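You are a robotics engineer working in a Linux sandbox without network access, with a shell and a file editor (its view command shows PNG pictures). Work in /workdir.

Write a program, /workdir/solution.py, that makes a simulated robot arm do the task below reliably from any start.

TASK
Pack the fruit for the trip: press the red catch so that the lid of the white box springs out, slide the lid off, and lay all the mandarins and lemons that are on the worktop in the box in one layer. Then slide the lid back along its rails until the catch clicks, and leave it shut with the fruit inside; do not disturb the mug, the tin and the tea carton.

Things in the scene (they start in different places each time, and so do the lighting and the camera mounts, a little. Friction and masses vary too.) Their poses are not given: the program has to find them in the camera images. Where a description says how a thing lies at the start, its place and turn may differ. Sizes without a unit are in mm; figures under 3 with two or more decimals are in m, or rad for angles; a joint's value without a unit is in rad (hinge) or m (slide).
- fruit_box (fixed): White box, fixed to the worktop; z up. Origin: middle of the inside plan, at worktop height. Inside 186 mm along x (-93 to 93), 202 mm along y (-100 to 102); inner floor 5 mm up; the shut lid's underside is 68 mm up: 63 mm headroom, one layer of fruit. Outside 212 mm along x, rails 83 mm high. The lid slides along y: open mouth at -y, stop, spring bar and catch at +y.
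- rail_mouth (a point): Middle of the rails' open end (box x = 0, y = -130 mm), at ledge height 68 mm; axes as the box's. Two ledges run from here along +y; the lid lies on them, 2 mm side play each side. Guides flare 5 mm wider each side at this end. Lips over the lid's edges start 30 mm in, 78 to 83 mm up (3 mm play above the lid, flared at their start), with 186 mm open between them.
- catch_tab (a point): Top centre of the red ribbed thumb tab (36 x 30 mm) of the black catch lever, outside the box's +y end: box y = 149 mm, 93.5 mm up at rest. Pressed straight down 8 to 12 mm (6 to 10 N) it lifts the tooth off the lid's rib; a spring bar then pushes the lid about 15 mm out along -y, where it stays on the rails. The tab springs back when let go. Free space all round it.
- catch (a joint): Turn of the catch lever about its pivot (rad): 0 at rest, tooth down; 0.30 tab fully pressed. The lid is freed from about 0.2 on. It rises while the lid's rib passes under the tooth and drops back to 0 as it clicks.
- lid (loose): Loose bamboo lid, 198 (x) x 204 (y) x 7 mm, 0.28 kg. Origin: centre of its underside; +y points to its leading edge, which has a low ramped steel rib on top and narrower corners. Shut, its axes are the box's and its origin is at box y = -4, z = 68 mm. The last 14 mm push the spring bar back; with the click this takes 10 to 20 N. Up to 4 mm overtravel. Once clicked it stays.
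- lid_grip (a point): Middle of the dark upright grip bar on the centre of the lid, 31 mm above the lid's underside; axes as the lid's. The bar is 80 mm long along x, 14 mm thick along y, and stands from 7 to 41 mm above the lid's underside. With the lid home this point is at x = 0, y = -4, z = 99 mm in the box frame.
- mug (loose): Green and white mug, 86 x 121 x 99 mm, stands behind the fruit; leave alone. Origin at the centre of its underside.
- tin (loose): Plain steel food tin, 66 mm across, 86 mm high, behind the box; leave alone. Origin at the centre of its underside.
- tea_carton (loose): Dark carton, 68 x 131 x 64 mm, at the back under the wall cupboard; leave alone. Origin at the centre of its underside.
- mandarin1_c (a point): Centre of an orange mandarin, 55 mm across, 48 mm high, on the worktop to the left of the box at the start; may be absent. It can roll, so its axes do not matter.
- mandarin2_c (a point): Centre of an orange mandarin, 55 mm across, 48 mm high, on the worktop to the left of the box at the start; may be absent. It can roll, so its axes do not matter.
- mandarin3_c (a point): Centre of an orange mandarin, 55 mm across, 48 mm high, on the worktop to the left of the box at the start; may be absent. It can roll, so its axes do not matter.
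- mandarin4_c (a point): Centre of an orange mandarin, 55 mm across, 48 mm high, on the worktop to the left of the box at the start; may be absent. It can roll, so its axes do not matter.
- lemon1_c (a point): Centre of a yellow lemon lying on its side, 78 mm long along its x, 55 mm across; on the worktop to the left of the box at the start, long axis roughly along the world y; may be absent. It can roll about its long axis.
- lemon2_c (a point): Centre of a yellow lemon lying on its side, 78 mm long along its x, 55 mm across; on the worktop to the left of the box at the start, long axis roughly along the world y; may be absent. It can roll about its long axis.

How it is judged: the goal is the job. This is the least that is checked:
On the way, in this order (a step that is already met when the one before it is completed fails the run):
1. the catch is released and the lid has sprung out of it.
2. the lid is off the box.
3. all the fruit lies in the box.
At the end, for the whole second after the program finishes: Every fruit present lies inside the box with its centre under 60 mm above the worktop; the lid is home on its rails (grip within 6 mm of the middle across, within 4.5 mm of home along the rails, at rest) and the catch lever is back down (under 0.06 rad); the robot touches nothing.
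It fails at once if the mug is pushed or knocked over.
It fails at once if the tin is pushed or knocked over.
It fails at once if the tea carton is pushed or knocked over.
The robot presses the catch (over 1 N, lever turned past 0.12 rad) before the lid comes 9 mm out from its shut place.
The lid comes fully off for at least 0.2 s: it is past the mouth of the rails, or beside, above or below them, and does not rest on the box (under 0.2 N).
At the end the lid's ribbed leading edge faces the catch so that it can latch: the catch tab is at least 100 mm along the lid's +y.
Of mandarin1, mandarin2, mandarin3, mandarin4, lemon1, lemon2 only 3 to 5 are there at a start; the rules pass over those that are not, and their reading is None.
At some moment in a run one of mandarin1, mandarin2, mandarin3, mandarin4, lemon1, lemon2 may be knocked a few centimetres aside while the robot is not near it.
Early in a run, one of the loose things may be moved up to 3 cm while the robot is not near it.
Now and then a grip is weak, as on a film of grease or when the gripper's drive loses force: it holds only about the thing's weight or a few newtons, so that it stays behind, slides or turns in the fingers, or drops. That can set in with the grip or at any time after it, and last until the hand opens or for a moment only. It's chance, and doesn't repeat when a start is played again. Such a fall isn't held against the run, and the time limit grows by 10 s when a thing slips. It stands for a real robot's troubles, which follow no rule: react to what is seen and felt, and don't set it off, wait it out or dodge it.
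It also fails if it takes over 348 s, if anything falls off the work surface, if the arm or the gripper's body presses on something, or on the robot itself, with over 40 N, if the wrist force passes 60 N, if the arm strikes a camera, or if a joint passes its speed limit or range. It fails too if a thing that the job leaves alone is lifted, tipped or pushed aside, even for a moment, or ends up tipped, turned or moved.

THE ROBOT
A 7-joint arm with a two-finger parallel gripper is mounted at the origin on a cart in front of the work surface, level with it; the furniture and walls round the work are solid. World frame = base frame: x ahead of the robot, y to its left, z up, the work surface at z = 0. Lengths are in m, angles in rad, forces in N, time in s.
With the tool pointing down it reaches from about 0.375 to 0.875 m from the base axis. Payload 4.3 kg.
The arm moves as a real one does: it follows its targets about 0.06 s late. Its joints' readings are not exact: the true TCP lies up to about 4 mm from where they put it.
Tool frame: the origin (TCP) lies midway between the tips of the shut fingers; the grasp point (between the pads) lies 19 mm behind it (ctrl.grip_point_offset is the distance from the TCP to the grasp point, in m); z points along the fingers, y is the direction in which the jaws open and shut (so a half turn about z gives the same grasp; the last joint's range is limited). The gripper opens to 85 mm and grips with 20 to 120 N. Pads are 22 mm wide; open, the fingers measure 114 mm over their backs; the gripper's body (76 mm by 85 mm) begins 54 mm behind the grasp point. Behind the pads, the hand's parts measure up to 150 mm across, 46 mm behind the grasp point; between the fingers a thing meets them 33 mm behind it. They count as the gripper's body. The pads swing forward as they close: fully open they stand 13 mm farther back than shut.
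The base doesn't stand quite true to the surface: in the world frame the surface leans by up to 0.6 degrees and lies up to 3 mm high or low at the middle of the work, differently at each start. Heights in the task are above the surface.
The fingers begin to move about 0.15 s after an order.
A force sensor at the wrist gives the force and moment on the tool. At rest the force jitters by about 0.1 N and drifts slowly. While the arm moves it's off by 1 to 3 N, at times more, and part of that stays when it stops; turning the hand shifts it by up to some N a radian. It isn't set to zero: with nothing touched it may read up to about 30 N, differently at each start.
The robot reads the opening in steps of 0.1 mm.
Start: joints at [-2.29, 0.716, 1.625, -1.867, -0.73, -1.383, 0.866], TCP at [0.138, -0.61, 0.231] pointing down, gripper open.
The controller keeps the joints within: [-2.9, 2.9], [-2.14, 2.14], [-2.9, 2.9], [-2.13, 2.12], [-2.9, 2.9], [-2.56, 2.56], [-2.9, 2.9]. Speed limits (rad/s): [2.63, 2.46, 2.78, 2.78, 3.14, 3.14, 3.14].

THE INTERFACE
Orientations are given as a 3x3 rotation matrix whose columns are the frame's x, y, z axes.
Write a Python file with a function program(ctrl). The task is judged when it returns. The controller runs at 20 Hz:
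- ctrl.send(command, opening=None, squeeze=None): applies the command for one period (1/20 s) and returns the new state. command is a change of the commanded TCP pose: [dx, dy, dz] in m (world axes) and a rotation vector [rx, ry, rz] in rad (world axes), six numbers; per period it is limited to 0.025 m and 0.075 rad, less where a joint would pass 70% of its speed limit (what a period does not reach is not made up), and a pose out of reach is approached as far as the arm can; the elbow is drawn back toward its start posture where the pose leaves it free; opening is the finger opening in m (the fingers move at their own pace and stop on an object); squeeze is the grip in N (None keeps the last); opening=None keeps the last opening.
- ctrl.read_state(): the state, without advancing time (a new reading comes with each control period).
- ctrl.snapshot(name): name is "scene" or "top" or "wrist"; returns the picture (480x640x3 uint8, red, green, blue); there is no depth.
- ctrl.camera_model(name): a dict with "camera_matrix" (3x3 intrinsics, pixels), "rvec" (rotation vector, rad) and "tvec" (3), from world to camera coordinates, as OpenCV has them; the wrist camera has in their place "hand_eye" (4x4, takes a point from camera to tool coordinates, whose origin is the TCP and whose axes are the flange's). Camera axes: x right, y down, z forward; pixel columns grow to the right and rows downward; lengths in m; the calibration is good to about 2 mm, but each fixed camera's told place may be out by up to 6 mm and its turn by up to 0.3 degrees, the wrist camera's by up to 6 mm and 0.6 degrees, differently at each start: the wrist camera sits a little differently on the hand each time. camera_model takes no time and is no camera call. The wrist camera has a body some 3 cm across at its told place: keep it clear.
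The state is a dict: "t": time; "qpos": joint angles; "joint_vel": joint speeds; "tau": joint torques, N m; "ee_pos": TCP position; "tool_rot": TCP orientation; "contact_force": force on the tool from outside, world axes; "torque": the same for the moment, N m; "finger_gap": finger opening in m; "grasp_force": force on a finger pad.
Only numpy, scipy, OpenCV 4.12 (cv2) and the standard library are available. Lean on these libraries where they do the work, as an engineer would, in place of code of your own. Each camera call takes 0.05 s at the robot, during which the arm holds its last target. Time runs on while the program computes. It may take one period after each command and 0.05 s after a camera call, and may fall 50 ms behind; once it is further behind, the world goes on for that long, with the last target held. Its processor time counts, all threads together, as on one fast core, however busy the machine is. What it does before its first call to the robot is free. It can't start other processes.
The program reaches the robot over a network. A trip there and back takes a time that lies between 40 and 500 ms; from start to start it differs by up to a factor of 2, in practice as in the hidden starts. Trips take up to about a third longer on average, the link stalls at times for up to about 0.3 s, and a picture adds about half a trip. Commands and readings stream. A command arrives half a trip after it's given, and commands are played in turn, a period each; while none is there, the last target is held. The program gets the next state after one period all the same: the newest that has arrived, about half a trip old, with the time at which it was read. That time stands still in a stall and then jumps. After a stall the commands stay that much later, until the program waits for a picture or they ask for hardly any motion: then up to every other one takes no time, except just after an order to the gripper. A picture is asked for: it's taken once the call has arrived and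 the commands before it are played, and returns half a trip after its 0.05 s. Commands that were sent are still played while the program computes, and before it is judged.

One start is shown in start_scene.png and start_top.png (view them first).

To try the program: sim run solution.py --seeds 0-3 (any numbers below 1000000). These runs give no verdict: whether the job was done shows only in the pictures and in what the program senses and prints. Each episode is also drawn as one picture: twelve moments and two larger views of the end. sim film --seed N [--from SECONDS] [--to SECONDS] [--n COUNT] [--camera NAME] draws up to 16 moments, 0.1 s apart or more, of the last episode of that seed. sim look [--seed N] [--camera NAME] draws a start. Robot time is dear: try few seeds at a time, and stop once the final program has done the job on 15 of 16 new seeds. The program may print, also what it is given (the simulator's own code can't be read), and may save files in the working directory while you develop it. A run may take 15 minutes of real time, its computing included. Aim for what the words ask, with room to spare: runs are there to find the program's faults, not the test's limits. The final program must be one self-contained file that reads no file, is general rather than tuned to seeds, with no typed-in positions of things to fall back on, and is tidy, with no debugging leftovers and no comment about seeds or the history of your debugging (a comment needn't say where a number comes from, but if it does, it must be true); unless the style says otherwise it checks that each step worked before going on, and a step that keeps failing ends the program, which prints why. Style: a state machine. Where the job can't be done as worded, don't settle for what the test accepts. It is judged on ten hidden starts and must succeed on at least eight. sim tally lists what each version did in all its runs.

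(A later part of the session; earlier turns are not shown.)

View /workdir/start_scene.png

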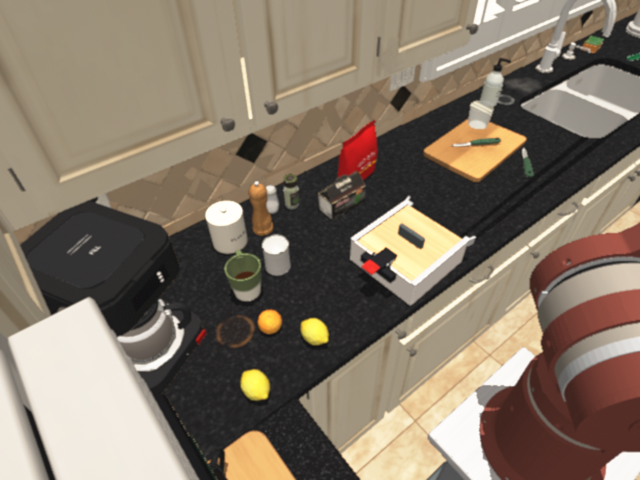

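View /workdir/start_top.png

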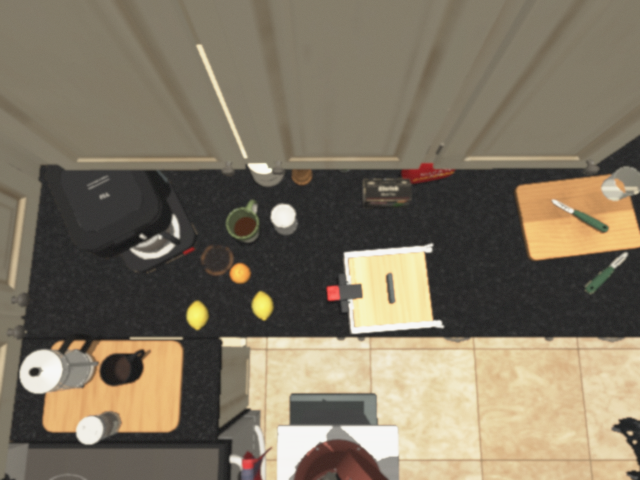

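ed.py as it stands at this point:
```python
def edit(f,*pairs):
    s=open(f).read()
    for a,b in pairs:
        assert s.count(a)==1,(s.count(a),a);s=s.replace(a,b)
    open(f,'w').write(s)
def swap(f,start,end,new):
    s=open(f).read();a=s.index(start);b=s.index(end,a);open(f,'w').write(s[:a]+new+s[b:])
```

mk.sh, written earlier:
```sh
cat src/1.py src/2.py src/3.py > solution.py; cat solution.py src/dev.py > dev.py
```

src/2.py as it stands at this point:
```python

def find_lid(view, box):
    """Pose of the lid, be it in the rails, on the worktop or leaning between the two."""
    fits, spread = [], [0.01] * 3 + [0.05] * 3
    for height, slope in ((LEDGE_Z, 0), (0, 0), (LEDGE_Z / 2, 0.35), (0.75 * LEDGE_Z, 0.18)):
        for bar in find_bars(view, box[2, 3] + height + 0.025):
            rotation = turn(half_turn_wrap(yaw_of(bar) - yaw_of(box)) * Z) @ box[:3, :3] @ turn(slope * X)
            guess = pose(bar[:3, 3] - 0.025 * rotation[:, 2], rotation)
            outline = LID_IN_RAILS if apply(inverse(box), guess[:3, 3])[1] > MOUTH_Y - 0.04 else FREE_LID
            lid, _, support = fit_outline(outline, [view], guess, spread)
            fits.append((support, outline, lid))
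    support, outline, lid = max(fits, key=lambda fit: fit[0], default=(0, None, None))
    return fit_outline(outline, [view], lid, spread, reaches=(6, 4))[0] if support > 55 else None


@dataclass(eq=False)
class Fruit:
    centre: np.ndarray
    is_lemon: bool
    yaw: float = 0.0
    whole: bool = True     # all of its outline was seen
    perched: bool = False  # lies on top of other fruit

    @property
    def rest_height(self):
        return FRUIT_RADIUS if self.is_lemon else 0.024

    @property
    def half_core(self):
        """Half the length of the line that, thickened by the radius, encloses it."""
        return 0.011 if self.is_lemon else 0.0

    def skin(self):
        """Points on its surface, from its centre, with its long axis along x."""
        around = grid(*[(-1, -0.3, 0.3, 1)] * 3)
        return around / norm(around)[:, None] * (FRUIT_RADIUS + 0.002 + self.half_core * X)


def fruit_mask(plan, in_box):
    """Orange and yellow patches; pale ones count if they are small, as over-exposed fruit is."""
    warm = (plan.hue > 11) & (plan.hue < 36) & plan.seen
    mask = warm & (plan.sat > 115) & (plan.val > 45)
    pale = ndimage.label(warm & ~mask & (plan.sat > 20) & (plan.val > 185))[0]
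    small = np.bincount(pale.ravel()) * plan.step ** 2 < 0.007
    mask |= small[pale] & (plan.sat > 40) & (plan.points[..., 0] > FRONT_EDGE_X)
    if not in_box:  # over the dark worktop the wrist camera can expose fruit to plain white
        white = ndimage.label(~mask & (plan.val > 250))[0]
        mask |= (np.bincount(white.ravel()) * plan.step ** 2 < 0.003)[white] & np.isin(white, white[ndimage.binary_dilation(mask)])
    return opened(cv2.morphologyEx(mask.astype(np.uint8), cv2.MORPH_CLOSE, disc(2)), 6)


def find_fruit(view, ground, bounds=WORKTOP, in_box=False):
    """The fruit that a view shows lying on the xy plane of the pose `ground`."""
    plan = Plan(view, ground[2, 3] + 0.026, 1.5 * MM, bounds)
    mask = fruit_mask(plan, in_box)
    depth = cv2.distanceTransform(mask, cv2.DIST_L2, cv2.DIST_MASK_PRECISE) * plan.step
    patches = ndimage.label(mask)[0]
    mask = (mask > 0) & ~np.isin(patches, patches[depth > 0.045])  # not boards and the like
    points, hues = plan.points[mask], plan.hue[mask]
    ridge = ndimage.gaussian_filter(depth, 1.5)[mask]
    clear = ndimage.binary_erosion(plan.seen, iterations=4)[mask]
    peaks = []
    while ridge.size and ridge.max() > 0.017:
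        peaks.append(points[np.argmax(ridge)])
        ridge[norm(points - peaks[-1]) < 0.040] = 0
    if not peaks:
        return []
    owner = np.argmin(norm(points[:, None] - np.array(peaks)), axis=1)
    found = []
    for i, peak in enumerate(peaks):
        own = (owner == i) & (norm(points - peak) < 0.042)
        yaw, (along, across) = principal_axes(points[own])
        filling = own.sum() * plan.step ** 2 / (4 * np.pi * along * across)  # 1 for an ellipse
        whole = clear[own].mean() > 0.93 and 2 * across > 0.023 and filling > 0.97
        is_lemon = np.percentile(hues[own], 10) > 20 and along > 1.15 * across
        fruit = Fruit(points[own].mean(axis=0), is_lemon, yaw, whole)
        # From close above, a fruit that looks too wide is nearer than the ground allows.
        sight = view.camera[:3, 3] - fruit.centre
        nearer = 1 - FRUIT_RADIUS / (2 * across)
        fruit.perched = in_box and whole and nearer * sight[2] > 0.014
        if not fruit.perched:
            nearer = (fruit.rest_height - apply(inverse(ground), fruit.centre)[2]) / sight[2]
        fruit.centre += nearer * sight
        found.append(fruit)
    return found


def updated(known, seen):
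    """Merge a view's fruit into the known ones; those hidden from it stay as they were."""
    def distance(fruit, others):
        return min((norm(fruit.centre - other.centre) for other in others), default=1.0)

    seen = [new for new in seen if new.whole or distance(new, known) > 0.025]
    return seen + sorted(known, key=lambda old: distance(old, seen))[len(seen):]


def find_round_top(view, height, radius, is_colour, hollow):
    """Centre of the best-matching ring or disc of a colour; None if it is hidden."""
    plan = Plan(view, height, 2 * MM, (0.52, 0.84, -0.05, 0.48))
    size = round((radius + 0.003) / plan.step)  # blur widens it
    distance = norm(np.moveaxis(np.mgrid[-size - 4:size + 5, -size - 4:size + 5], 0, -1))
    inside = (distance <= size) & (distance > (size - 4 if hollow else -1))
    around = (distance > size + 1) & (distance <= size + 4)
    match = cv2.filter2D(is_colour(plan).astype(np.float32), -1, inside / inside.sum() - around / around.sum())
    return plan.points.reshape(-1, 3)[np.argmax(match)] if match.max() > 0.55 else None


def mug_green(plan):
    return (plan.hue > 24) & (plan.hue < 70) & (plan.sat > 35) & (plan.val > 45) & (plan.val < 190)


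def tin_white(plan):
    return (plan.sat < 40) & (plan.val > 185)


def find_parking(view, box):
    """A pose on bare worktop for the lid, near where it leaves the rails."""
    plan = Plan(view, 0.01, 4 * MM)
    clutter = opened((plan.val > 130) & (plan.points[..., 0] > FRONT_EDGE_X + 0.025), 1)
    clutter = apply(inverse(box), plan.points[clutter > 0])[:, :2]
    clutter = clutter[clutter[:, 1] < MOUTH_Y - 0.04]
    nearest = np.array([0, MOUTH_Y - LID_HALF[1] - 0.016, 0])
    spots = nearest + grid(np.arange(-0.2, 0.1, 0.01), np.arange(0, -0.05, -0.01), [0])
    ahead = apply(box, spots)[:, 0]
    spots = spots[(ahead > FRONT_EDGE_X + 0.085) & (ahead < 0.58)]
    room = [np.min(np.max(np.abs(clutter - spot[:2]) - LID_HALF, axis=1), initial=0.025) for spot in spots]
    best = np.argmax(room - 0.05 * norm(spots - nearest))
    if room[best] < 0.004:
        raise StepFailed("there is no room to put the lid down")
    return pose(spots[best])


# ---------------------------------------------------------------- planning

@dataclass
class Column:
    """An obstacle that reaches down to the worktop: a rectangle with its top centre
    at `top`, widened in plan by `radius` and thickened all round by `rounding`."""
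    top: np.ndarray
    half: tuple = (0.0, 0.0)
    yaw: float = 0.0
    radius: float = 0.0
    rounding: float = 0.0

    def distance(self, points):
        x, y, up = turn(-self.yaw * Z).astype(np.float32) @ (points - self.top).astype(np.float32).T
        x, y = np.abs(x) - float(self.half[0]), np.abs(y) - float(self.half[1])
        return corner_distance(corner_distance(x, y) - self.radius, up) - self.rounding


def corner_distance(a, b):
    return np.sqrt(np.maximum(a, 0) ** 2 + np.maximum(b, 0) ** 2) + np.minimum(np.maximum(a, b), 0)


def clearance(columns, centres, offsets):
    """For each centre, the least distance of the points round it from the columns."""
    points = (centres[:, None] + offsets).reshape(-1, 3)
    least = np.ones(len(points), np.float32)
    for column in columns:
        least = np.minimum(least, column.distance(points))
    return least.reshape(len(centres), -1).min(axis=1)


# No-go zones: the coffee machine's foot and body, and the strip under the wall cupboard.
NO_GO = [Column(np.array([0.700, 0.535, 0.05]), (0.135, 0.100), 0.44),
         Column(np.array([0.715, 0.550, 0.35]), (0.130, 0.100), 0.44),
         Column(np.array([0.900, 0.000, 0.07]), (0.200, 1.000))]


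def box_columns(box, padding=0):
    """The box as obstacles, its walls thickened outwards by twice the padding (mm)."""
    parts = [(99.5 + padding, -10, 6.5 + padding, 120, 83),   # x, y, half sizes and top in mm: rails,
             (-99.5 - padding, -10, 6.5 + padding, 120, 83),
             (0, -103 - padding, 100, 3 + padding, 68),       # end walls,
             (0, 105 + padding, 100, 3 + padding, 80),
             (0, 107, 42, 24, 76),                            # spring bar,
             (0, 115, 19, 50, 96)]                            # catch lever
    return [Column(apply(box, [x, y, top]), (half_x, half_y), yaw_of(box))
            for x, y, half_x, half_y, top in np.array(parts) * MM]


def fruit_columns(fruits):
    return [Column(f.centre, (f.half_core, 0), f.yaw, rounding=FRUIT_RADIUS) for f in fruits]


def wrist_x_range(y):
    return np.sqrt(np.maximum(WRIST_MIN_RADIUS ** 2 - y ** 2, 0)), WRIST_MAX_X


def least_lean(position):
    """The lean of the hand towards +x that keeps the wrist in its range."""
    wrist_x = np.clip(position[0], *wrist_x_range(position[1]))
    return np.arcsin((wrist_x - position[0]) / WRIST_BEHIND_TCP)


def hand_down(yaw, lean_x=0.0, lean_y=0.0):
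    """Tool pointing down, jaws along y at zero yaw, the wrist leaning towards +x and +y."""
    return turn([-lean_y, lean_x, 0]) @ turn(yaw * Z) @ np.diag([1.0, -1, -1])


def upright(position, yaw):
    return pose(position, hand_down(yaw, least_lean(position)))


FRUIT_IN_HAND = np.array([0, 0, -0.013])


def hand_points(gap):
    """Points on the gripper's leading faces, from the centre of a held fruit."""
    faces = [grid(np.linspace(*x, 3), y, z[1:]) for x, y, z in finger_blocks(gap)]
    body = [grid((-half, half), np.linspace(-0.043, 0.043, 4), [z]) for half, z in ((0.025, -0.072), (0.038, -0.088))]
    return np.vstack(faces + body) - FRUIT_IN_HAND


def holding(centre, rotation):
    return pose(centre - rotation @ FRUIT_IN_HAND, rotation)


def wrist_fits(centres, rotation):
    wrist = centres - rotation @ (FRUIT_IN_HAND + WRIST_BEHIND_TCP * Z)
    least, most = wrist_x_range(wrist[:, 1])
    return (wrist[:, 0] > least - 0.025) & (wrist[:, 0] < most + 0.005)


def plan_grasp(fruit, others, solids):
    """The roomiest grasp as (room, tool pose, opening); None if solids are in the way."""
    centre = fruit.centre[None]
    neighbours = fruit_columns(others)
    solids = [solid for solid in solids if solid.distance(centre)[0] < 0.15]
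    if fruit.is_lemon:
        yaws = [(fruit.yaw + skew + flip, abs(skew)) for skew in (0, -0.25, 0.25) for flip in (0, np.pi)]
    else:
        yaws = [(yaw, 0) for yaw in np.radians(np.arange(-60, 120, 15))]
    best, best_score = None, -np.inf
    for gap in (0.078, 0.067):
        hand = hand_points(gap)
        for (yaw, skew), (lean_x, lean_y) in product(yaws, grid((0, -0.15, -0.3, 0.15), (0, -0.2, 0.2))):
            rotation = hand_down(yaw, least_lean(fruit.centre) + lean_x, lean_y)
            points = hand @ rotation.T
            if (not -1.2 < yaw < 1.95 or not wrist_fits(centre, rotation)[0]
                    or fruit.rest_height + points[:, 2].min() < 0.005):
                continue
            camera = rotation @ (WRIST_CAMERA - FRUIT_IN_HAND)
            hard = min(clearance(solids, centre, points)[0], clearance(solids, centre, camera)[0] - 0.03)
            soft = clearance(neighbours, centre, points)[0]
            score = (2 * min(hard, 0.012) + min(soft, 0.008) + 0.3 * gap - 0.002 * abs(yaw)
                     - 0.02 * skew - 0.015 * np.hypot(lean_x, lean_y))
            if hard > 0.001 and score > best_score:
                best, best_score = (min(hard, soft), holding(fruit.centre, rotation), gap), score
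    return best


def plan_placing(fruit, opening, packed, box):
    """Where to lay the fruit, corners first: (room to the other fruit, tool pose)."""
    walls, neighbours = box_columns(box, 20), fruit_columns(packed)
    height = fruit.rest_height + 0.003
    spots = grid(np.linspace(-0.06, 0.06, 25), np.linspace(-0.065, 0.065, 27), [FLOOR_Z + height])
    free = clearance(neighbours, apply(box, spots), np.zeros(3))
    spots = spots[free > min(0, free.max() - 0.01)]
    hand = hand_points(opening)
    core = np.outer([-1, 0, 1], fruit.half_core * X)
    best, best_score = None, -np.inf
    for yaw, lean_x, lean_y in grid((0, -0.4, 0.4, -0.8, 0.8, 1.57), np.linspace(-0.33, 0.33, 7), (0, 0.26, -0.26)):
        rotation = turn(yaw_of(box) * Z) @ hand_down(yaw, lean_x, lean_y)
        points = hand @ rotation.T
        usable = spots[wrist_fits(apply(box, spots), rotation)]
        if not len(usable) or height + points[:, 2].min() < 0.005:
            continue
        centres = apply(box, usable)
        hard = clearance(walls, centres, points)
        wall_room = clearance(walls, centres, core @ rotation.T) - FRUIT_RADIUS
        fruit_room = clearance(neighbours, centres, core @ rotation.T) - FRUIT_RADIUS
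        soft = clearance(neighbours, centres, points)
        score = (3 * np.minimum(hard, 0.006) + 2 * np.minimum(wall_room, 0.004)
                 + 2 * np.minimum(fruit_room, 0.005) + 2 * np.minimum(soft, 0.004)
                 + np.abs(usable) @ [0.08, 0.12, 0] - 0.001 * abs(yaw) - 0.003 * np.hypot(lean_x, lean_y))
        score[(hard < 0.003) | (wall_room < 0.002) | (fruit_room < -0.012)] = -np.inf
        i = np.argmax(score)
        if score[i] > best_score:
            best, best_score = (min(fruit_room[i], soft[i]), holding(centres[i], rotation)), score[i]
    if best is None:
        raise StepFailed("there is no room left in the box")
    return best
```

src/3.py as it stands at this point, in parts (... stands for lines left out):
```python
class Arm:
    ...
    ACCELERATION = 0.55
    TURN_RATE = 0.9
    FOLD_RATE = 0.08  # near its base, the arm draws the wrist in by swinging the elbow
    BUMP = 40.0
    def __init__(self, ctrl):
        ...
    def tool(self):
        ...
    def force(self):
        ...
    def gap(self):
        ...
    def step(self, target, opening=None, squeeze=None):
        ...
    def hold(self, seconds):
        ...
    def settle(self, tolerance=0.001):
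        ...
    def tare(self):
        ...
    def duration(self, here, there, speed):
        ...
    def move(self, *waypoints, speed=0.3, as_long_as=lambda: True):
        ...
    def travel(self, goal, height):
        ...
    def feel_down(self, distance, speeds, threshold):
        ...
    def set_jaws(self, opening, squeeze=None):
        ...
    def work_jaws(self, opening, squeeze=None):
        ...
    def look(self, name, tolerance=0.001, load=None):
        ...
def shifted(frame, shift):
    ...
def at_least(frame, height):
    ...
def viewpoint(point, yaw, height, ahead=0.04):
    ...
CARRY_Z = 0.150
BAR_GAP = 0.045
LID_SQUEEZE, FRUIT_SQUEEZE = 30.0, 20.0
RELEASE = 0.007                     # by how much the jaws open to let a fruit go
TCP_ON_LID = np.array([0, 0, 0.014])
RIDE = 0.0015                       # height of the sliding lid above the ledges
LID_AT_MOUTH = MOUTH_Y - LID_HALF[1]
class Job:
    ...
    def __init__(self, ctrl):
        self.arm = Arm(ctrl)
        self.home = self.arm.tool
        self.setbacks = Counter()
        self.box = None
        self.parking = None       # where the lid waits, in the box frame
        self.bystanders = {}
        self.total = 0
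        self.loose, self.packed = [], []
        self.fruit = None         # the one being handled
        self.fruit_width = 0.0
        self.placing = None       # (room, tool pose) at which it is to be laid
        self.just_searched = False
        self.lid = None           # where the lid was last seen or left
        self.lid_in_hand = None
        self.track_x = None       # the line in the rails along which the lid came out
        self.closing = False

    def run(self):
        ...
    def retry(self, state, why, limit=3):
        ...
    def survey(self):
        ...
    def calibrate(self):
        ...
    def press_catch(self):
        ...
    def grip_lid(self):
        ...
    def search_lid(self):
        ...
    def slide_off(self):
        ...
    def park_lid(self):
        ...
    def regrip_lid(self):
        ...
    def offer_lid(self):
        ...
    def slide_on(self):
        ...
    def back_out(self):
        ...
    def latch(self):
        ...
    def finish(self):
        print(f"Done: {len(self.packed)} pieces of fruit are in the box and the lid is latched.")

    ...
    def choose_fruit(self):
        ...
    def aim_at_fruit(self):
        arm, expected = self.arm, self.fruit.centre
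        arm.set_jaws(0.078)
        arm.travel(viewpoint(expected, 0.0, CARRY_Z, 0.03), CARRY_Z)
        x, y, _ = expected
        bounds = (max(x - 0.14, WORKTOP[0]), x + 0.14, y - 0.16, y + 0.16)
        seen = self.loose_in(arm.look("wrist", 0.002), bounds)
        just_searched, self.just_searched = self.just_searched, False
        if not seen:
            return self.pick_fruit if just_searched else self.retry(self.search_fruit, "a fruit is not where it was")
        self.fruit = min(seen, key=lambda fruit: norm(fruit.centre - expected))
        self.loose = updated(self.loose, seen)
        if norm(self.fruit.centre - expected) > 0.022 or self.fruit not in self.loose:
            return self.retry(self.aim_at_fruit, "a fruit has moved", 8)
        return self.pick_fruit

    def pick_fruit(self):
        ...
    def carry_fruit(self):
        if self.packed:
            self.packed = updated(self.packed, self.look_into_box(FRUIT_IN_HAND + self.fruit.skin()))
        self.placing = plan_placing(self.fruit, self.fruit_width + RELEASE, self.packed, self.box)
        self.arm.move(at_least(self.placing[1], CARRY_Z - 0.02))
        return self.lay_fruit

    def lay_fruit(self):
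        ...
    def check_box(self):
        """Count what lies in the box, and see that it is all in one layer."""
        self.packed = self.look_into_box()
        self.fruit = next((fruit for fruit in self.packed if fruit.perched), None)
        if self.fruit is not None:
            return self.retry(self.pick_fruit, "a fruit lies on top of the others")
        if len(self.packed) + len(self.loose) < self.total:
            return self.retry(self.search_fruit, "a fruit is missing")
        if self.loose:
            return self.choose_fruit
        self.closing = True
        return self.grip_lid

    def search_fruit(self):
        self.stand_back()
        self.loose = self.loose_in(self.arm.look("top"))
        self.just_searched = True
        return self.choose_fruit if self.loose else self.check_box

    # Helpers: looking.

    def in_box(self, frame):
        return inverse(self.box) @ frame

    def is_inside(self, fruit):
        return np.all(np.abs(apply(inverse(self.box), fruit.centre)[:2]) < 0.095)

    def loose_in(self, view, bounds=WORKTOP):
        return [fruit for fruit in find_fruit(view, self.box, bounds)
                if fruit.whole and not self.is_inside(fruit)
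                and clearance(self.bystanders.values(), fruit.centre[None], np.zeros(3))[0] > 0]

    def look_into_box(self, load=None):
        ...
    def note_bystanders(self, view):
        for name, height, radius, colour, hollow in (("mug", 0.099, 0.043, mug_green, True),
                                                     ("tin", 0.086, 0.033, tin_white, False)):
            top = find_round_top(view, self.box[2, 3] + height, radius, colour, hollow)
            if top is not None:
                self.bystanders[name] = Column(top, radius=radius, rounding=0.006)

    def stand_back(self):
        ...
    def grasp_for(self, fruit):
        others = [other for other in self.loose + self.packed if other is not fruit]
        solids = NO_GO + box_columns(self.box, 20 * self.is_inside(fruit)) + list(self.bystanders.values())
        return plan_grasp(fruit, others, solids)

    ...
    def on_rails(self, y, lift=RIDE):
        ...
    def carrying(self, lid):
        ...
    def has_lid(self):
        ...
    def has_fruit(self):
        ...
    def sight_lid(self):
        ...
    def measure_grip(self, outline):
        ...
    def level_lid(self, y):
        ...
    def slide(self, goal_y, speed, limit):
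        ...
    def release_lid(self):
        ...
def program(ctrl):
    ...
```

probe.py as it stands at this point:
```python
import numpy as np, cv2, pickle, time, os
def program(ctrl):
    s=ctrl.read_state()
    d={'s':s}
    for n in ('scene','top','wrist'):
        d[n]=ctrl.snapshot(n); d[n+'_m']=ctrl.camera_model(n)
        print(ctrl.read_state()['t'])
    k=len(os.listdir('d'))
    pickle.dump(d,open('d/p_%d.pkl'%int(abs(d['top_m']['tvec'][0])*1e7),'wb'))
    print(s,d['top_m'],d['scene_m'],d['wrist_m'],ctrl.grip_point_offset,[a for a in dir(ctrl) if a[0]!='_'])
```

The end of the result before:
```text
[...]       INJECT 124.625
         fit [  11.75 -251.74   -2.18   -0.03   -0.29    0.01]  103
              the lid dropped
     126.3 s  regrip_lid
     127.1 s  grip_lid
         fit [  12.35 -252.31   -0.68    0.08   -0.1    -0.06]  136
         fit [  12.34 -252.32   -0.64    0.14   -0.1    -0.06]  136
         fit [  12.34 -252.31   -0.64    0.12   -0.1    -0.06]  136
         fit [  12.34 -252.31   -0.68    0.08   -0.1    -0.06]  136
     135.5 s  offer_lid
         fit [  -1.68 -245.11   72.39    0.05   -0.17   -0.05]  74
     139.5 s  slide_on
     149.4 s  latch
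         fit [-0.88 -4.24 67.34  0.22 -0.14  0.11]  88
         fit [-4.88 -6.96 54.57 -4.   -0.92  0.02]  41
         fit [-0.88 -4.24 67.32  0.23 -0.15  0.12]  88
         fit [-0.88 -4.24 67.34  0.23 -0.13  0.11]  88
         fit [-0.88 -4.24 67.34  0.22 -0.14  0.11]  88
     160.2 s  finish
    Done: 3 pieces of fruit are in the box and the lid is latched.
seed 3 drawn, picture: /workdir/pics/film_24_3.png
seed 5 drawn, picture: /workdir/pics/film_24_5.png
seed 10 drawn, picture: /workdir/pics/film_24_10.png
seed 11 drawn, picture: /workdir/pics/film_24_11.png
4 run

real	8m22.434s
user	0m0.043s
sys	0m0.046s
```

```bash
cd /workdir; sed -n '/^seed 10: ran/,/^seed 11: ran/p' o.txt | sed -n '/INJECT 70/,$p' | grep -B1 'fruit \[' | head -40; python3 -c "
exec(open('lib.py').read())
d=load(422792);peaks(d,22);sheet(d,72,113,3,1,('wrist','top'));trace(load(655081),64.5,70.5,5)"
```

View /workdir/a.png

```text
      72.3 s  check_box
         fruit []
--
      74.7 s  search_fruit
         fruit [(-252, 530, 24, 'M'), (-95, 504, 28, 'L'), (25, 370, 24, 'M'), (-15, 284, 24, 'M'), (-257, 581, 24, 'M'), (-261, 626, 24, 'M')]
      79.1 s  choose_fruit
         fruit [(-256, 573, 24, 'M'), (-95, 504, 28, 'L'), (25, 370, 24, 'M'), (-15, 284, 24, 'M'), (-251, 525, 24, 'M'), (-261, 625, 24, 'M')]
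      79.3 s  aim_at_fruit
         fruit [(-95, 506, 28, 'L'), (18, 378, 24, 'M'), (-233, 538, 24, 'M')]
--
     102.4 s  check_box
         fruit [(-51, -60, 33, 'L')]
--
     105.4 s  search_fruit
         fruit [(-256, 574, 24, 'M'), (25, 370, 24, 'M'), (-50, -57, 24, 'M'), (-15, 284, 24, 'M'), (-251, 525, 24, 'M'), (-261, 625, 24, 'M')]
     109.7 s  choose_fruit
         fruit [(-256, 571, 24, 'M'), (25, 370, 24, 'M'), (-50, -57, 24, 'M'), (-15, 284, 24, 'M'), (-251, 523, 24, 'M'), (-261, 624, 24, 'M')]
     109.9 s  aim_at_fruit
         fruit [(25, 372, 24, 'M'), (-15, 284, 24, 'M')]
--
     120.5 s  carry_fruit
         fruit [(-50, -60, 33, 'L')]
--
     131.4 s  check_box
         fruit [(-51, -60, 33, 'L'), (61, -58, 29, 'M')]
--
     134.0 s  search_fruit
         fruit [(-256, 569, 24, 'M'), (-50, -58, 24, 'M'), (25, 370, 24, 'M'), (63, -54, 24, 'M'), (-251, 522, 24, 'M'), (-261, 624, 24, 'M')]
     138.5 s  choose_fruit
         fruit [(-256, 573, 24, 'M'), (-50, -57, 24, 'M'), (25, 370, 24, 'M'), (-251, 525, 24, 'M'), (63, -54, 24, 'M'), (-261, 625, 24, 'M')]
     138.7 s  aim_at_fruit
         fruit [(25, 371, 24, 'M')]
--
     149.7 s  carry_fruit
         fruit [(-50, -59, 33, 'L'), (62, -57, 29, 'M')]
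--
     161.1 s  check_box
         fruit [(-51, -60, 33, 'L'), (62, -57, 29, 'M'), (56, 41, 29, 'M')]
  force t=67.7 [-1.5  1.7 27.5]
  force t=90.0 [-1.8 -2.  22.4]
  force t=119.1 [-4.  -0.9 22.8]
  force t=148.1 [-2.8 -7.1 23.1]
  vmax [1.41 0.82 1.97 0.47 1.15 0.96 1.23] at 93.4 q [-2.29  0.23  0.11 -2.12 -1.39 -1.38 -0.33] [ 0.32  1.03  1.76 -1.65 -0.18 -0.27  1.67]
64.51 [-59.8 367.2  70.6] [-58.  366.2 102.6] [ 0.8 -0.5  2.5] [-0.73 -0.01  0.33] 77.9 0
64.75 [-59.9 367.   40.1] [-60.3 367.1  70.3] [-0.2 -0.2  2.6] [-0.71  0.    0.34] 77.9 0
65.02 [-60.  366.9  19.5] [-60.2 366.5  38. ] [-0.9 -0.9  2.2] [-0.69  0.03  0.34] 77.9 0
65.24 [-60.  366.8  12.7] [-60.2 366.6  19.6] [-0.2 -0.8  1.8] [-0.72 -0.03  0.33] 77.9 0
65.50 [-60.  366.8  12.5] [-59.8 366.8  13.1] [ 0.4 -0.7  2. ] [-0.73 -0.01  0.33] 77.9 0
65.75 [-60.  366.8  12.5] [-59.7 366.8  13.1] [ 0.1 -0.7  2.1] [-0.72 -0.01  0.34] 77.9 0
66.01 [-60.  366.8  12.5] [-59.7 366.8  13.1] [ 0.1 -0.8  2.1] [-0.73 -0.01  0.34] 77.9 0
66.26 [-60.  366.8  12.5] [-59.7 367.   13.2] [-3.1  0.9 25.3] [-0.38  0.73  0.38] 53.5 17
66.49 [-60.  366.8  12.5] [-59.7 367.   13.2] [-3.4  0.  25.3] [-0.51  0.78  0.39] 53.5 17
66.76 [-60.  366.9  18. ] [-59.7 367.   13.2] [-3.3  0.  25.3] [-0.5   0.78  0.4 ] 53.5 17
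67.01 [-59.9 367.   44.6] [-59.9 367.7  15.1] [ 0.6 -0.7 -0. ] [-0.73 -0.06  0.33] 53.2 21
67.26 [-59.8 367.3  87.3] [-62.9 367.3  42.4] [ 0.3 -0.2 -0. ] [-0.7  -0.05  0.33] 53.2 21
67.51 [-59.7 367.5 127.2] [-63.3 364.9  86.1] [-0.1 -0.2 -0.1] [-0.73 -0.03  0.34] 53.2 21
67.72 [-59.7 367.6 147.7] [-62.  365.9 123.1] [ 0.3 -0.1  0.8] [-0.72 -0.01  0.33] 53.2 21
68.11 [-59.7 367.6 150. ] [-59.6 367.3 150.2] [-0.  -0.7  0.6] [-0.74 -0.01  0.33] 53.2 21
68.35 [-58.4 362.9 149.8] [-59.6 367.6 150.7] [ 0.3 -0.6  0.7] [-0.73 -0.01  0.34] 53.2 21
68.61 [-53.  342.5 149. ] [-57.4 364.5 150.8] [-0.5  0.1 -1.9] [-0.66  0.01  0.34] 52.6 26
68.86 [-42.4 302.3 147.3] [-54.7 343.5 149. ] [0.4 0.2 1.7] [-0.63  0.02  0.33] 52.6 23
69.10 [-27.  244.2 144.8] [-42.4 302.5 148.1] [ 0.2 -1.4  0.7] [-0.79 -0.03  0.3 ] 52.6 23
69.36 [ -8.6 174.8 141.8] [-32.3 269.2 146.2] [ 0.9 -0.1  1.3] [-0.58  0.02  0.29] 52.6 23
69.61 [ 10.3 103.1 138.8] [-14.8 193.7 143.4] [-0.7  1.2  0.4] [-0.6   0.05  0.24] 52.6 23
69.83 [ 27.4  38.6 136. ] [  2.3 129.2 141. ] [ 0.2 -0.1  0.5] [-0.57  0.07  0.23] 52.6 23
70.11 [ 40.5 -10.9 133.9] [ 22.5  53.8 140. ] [-1.6  0.8  1.5] [-0.52  0.08  0.18] 52.6 23
70.36 [ 48.4 -40.7 132.6] [ 32.9   0.5 132.8] [-0.6  1.9 -0.4] [-0.48  0.11  0.17] 52.6 23
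```

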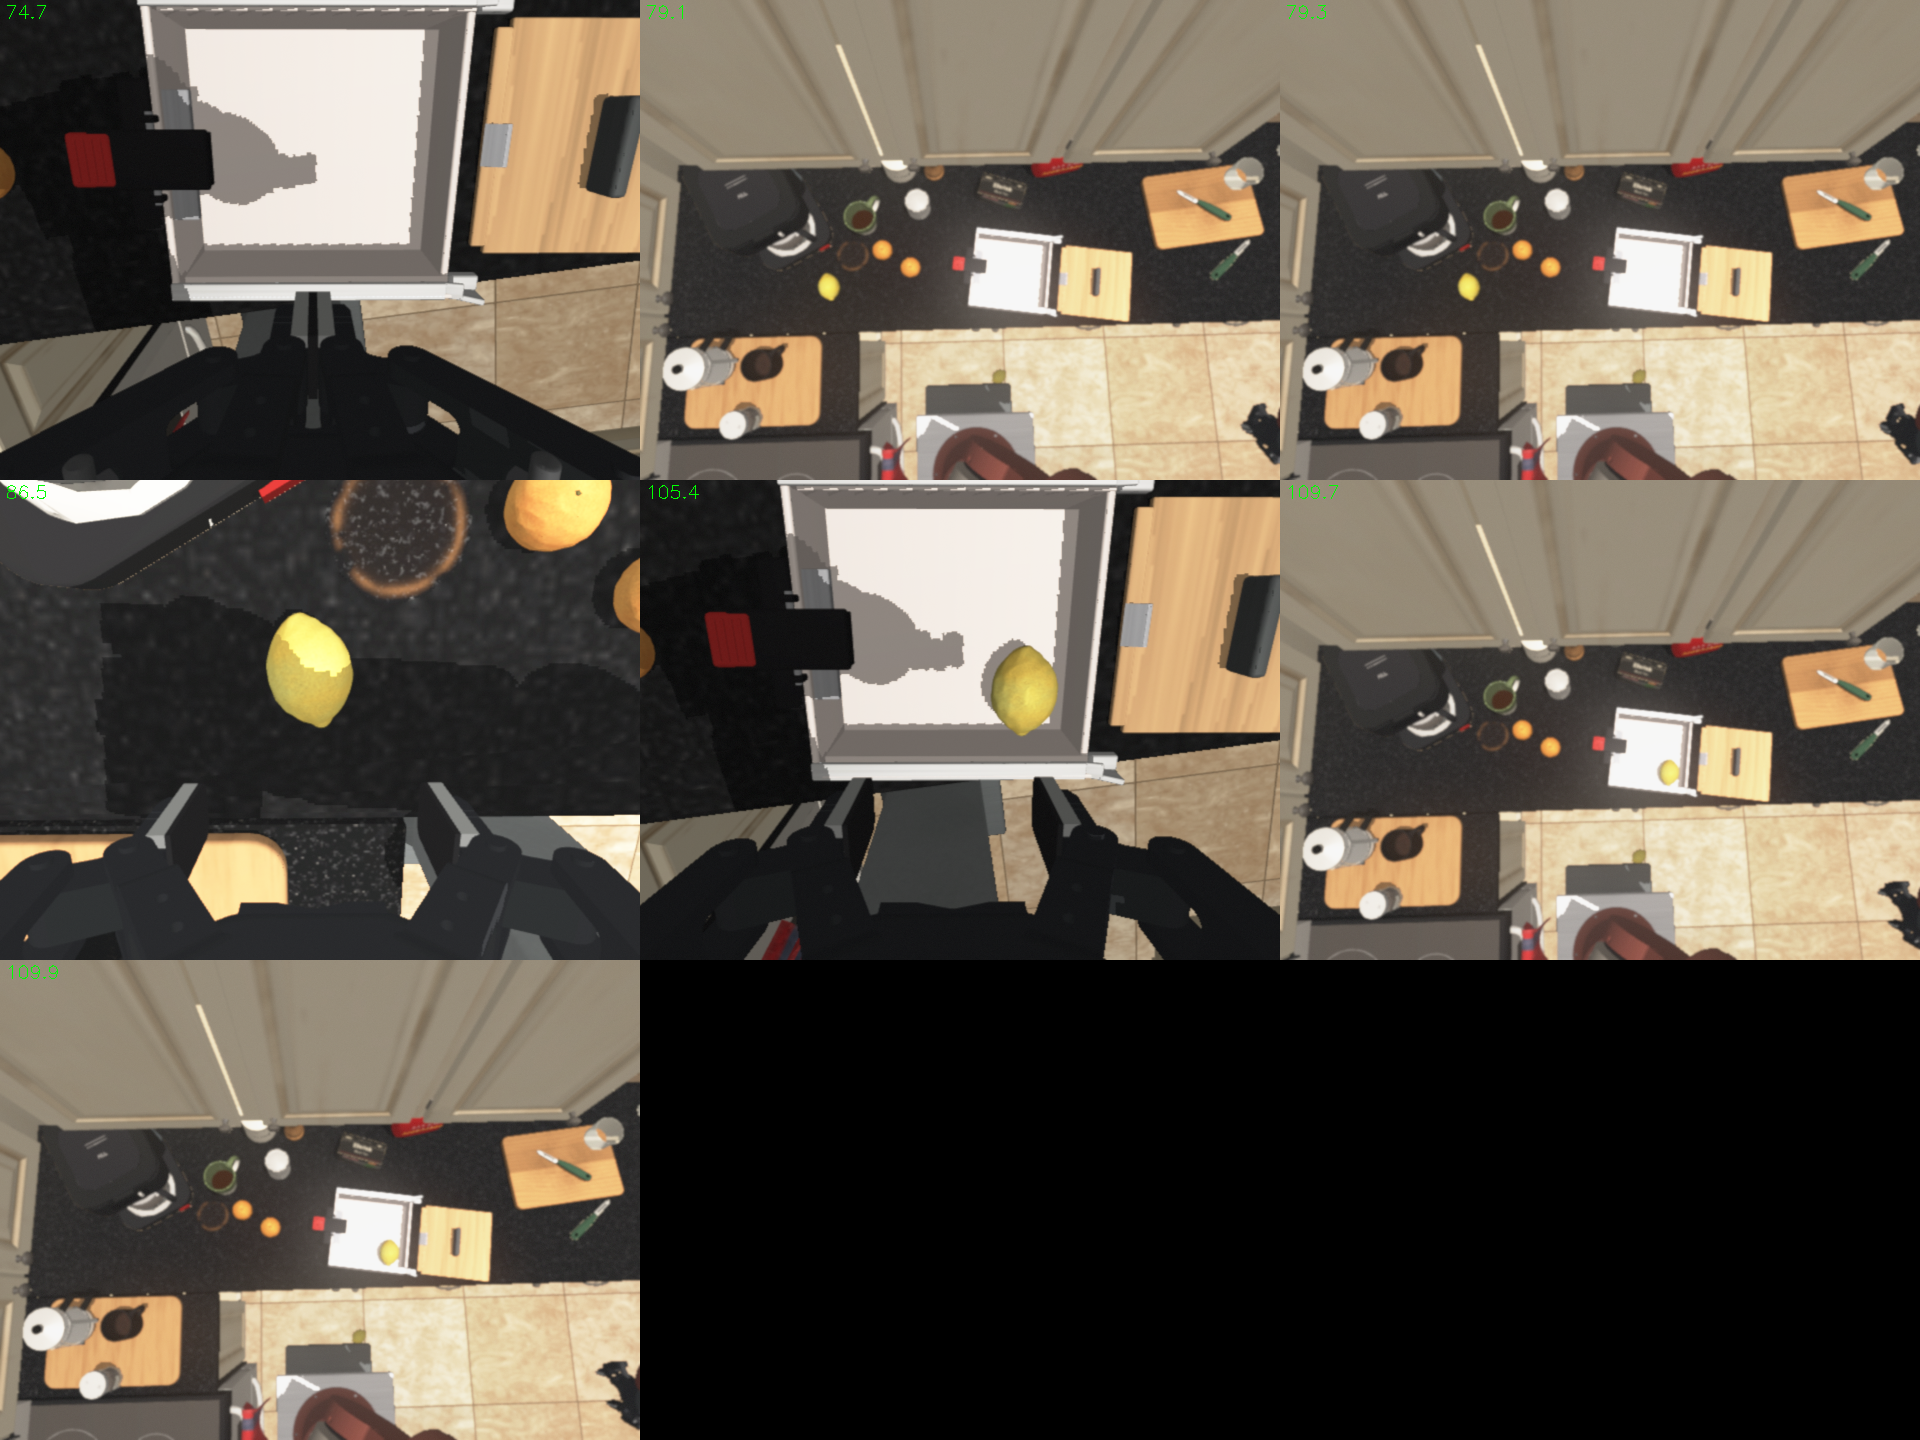

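```bash
cd /workdir; python3 - <<'E'
from ed import *
edit('src/2.py',("(ahead < 0.58)","(ahead < 0.54)"),
('''def plan_grasp(fruit, others, solids):
    """The roomiest grasp as (room, tool pose, opening); None if solids are in the way."""''','''def plan_grasp(fruit, others, solids, freedom=1):
    """The roomiest grasp as (room, tool pose, opening); None if solids are in the way.

    With more freedom the hand leans farther sideways and meets a lemon more askew.
    """'''),
("for skew in (0, -0.25, 0.25) for flip in (0, np.pi)]","for skew in 0.25 * steps for flip in (0, np.pi)]"),
("    if fruit.is_lemon:\n        yaws","    steps = np.arange(-freedom, freedom + 1)\n    if fruit.is_lemon:\n        yaws"),("(0, -0.2, 0.2))):","0.2 * steps)):"))
edit('src/3.py',("return plan_grasp(fruit, others, solids)","return plan_grasp(fruit, others, solids) or plan_grasp(fruit, others, solids, freedom=3)"),
("self.arm.move(at_least(self.placing[1], CARRY_Z - 0.02))","self.arm.move(at_least(self.placing[1], CARRY_Z - 0.02), speed=0.2)"),
("            if top is not None:\n","            if top is not None and (name not in self.bystanders or norm(top - self.bystanders[name].top) < 0.05):\n"),
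("""        self.loose = self.loose_in(self.arm.look("top"))
        self.just_searched = True
""","""        self.loose = self.loose_in(self.arm.look("top"))
        self.lost = max(0, self.total - len(self.packed) - len(self.loose))
        self.just_searched = True
"""),("    def search_fruit(self):\n",'    def search_fruit(self):\n        """Look over the whole worktop; what is neither there nor in the box is lost."""\n'),
("len(self.loose) < self.total:","len(self.loose) + self.lost < self.total:"),
("        self.total = 0\n","        self.total = self.lost = 0\n"),
("""        print(f"Done: {len(self.packed)} pieces of fruit are in the box and the lid is latched.")
""","""        outcome = "Done" if len(self.packed) >= self.total else "Incomplete, as fruit went missing"
        print(f"{outcome}: {len(self.packed)} of {self.total} are in the box and the lid is latched.")
"""),
("                if fruit.whole and not self.is_inside(fruit)\n","                if (fruit.whole or self.is_by_catch(fruit)) and not self.is_inside(fruit)\n"),
("    def loose_in(",'''    def is_by_catch(self, fruit):
        """Whether the catch lever may hide part of it from above."""
        return norm((apply(self.box, TAB) - fruit.centre)[:2]) < 0.06

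    def loose_in('''),
("        arm.travel(viewpoint(expected, 0.0, CARRY_Z, 0.03), CARRY_Z)","        arm.travel(viewpoint(expected + 0.1 * self.is_by_catch(self.fruit) * Y, 0.0, CARRY_Z, 0.03), CARRY_Z)"),
)
E
sh mk.sh; sed -i '/print/d' probe.py; sed -i "s/('scene','top','wrist')/('top',)/" probe.py; sim run probe.py --seeds 20-43 >/dev/null; cat > t8.py <<'E'
exec(open('lib.py').read())
I=[]
class C:
    def __init__(s,d):s.d=d
    def read_state(s):return s.d['s']
    def camera_model(s,n):return {**s.d['top_m'],'hand_eye':np.eye(4)}
    def snapshot(s,n):return s.d['top']
for i,g in enumerate(sorted(glob.glob('d/p_*'))):
    d=pickle.load(open(g,'rb'));j=Job(C(d));st=j.survey();o=[]
    for f in j.loose:
        r=j.grasp_for(f);o.append('ML'[int(f.is_lemon)]+(':NONE' if r is None else ':%d'%(r[0]*1e3)))
    print(i,st.__name__,six(j.box)[[0,1,5]].round(),(j.box@j.parking)[:2,3],list(j.bystanders),*o)
    im=d['top'].copy();v=j.arm.look('top');cv2.polylines(im,[v.project(apply(j.box@j.parking,np.array([[1,1,0],[1,-1,0],[-1,-1,0],[-1,1,0]])*.1)).astype('i4')],True,(0,255,0))
    for f in j.loose:cv2.circle(im,tuple(v.project(f.centre).astype(int)),2,(0,0,255),-1)
    for b in j.bystanders.values():cv2.circle(im,tuple(v.project(b.top).astype(int)),2,(255,0,255),-1)
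    im=im[170:350,160:560];cv2.putText(im,str(i),(3,14),0,.5,(0,255,0));I.append(im)
cv2.imwrite('a.png',np.vstack([np.hstack(I[i:i+4]) for i in range(0,32,4)])[...,::-1])
E
python3 t8.py
```

View /workdir/a.png

```text
0 calibrate [527. -89.  -4.] [ 0.51 -0.34] ['mug', 'tin'] L:96 M:27 L:2 M:43
1 calibrate [ 532. -134.    5.] [ 0.53 -0.38] ['mug', 'tin'] L:25 L:25 M:24 M:35 M:61
2 calibrate [ 572. -185.   -2.] [ 0.47 -0.43] ['mug', 'tin'] L:50 M:17 M:17 L:68 M:25
          the box is not in sight
Traceback (most recent call last):
  File "/workdir/t8.py", line 12, in <module>
    print(i,st.__name__,six(j.box)[[0,1,5]].round(),(j.box@j.parking)[:2,3],list(j.bystanders),*o)
                        ~~~^^^^^^^
  File "<string>", line 4, in <lambda>
TypeError: 'NoneType' object is not subscriptable
```

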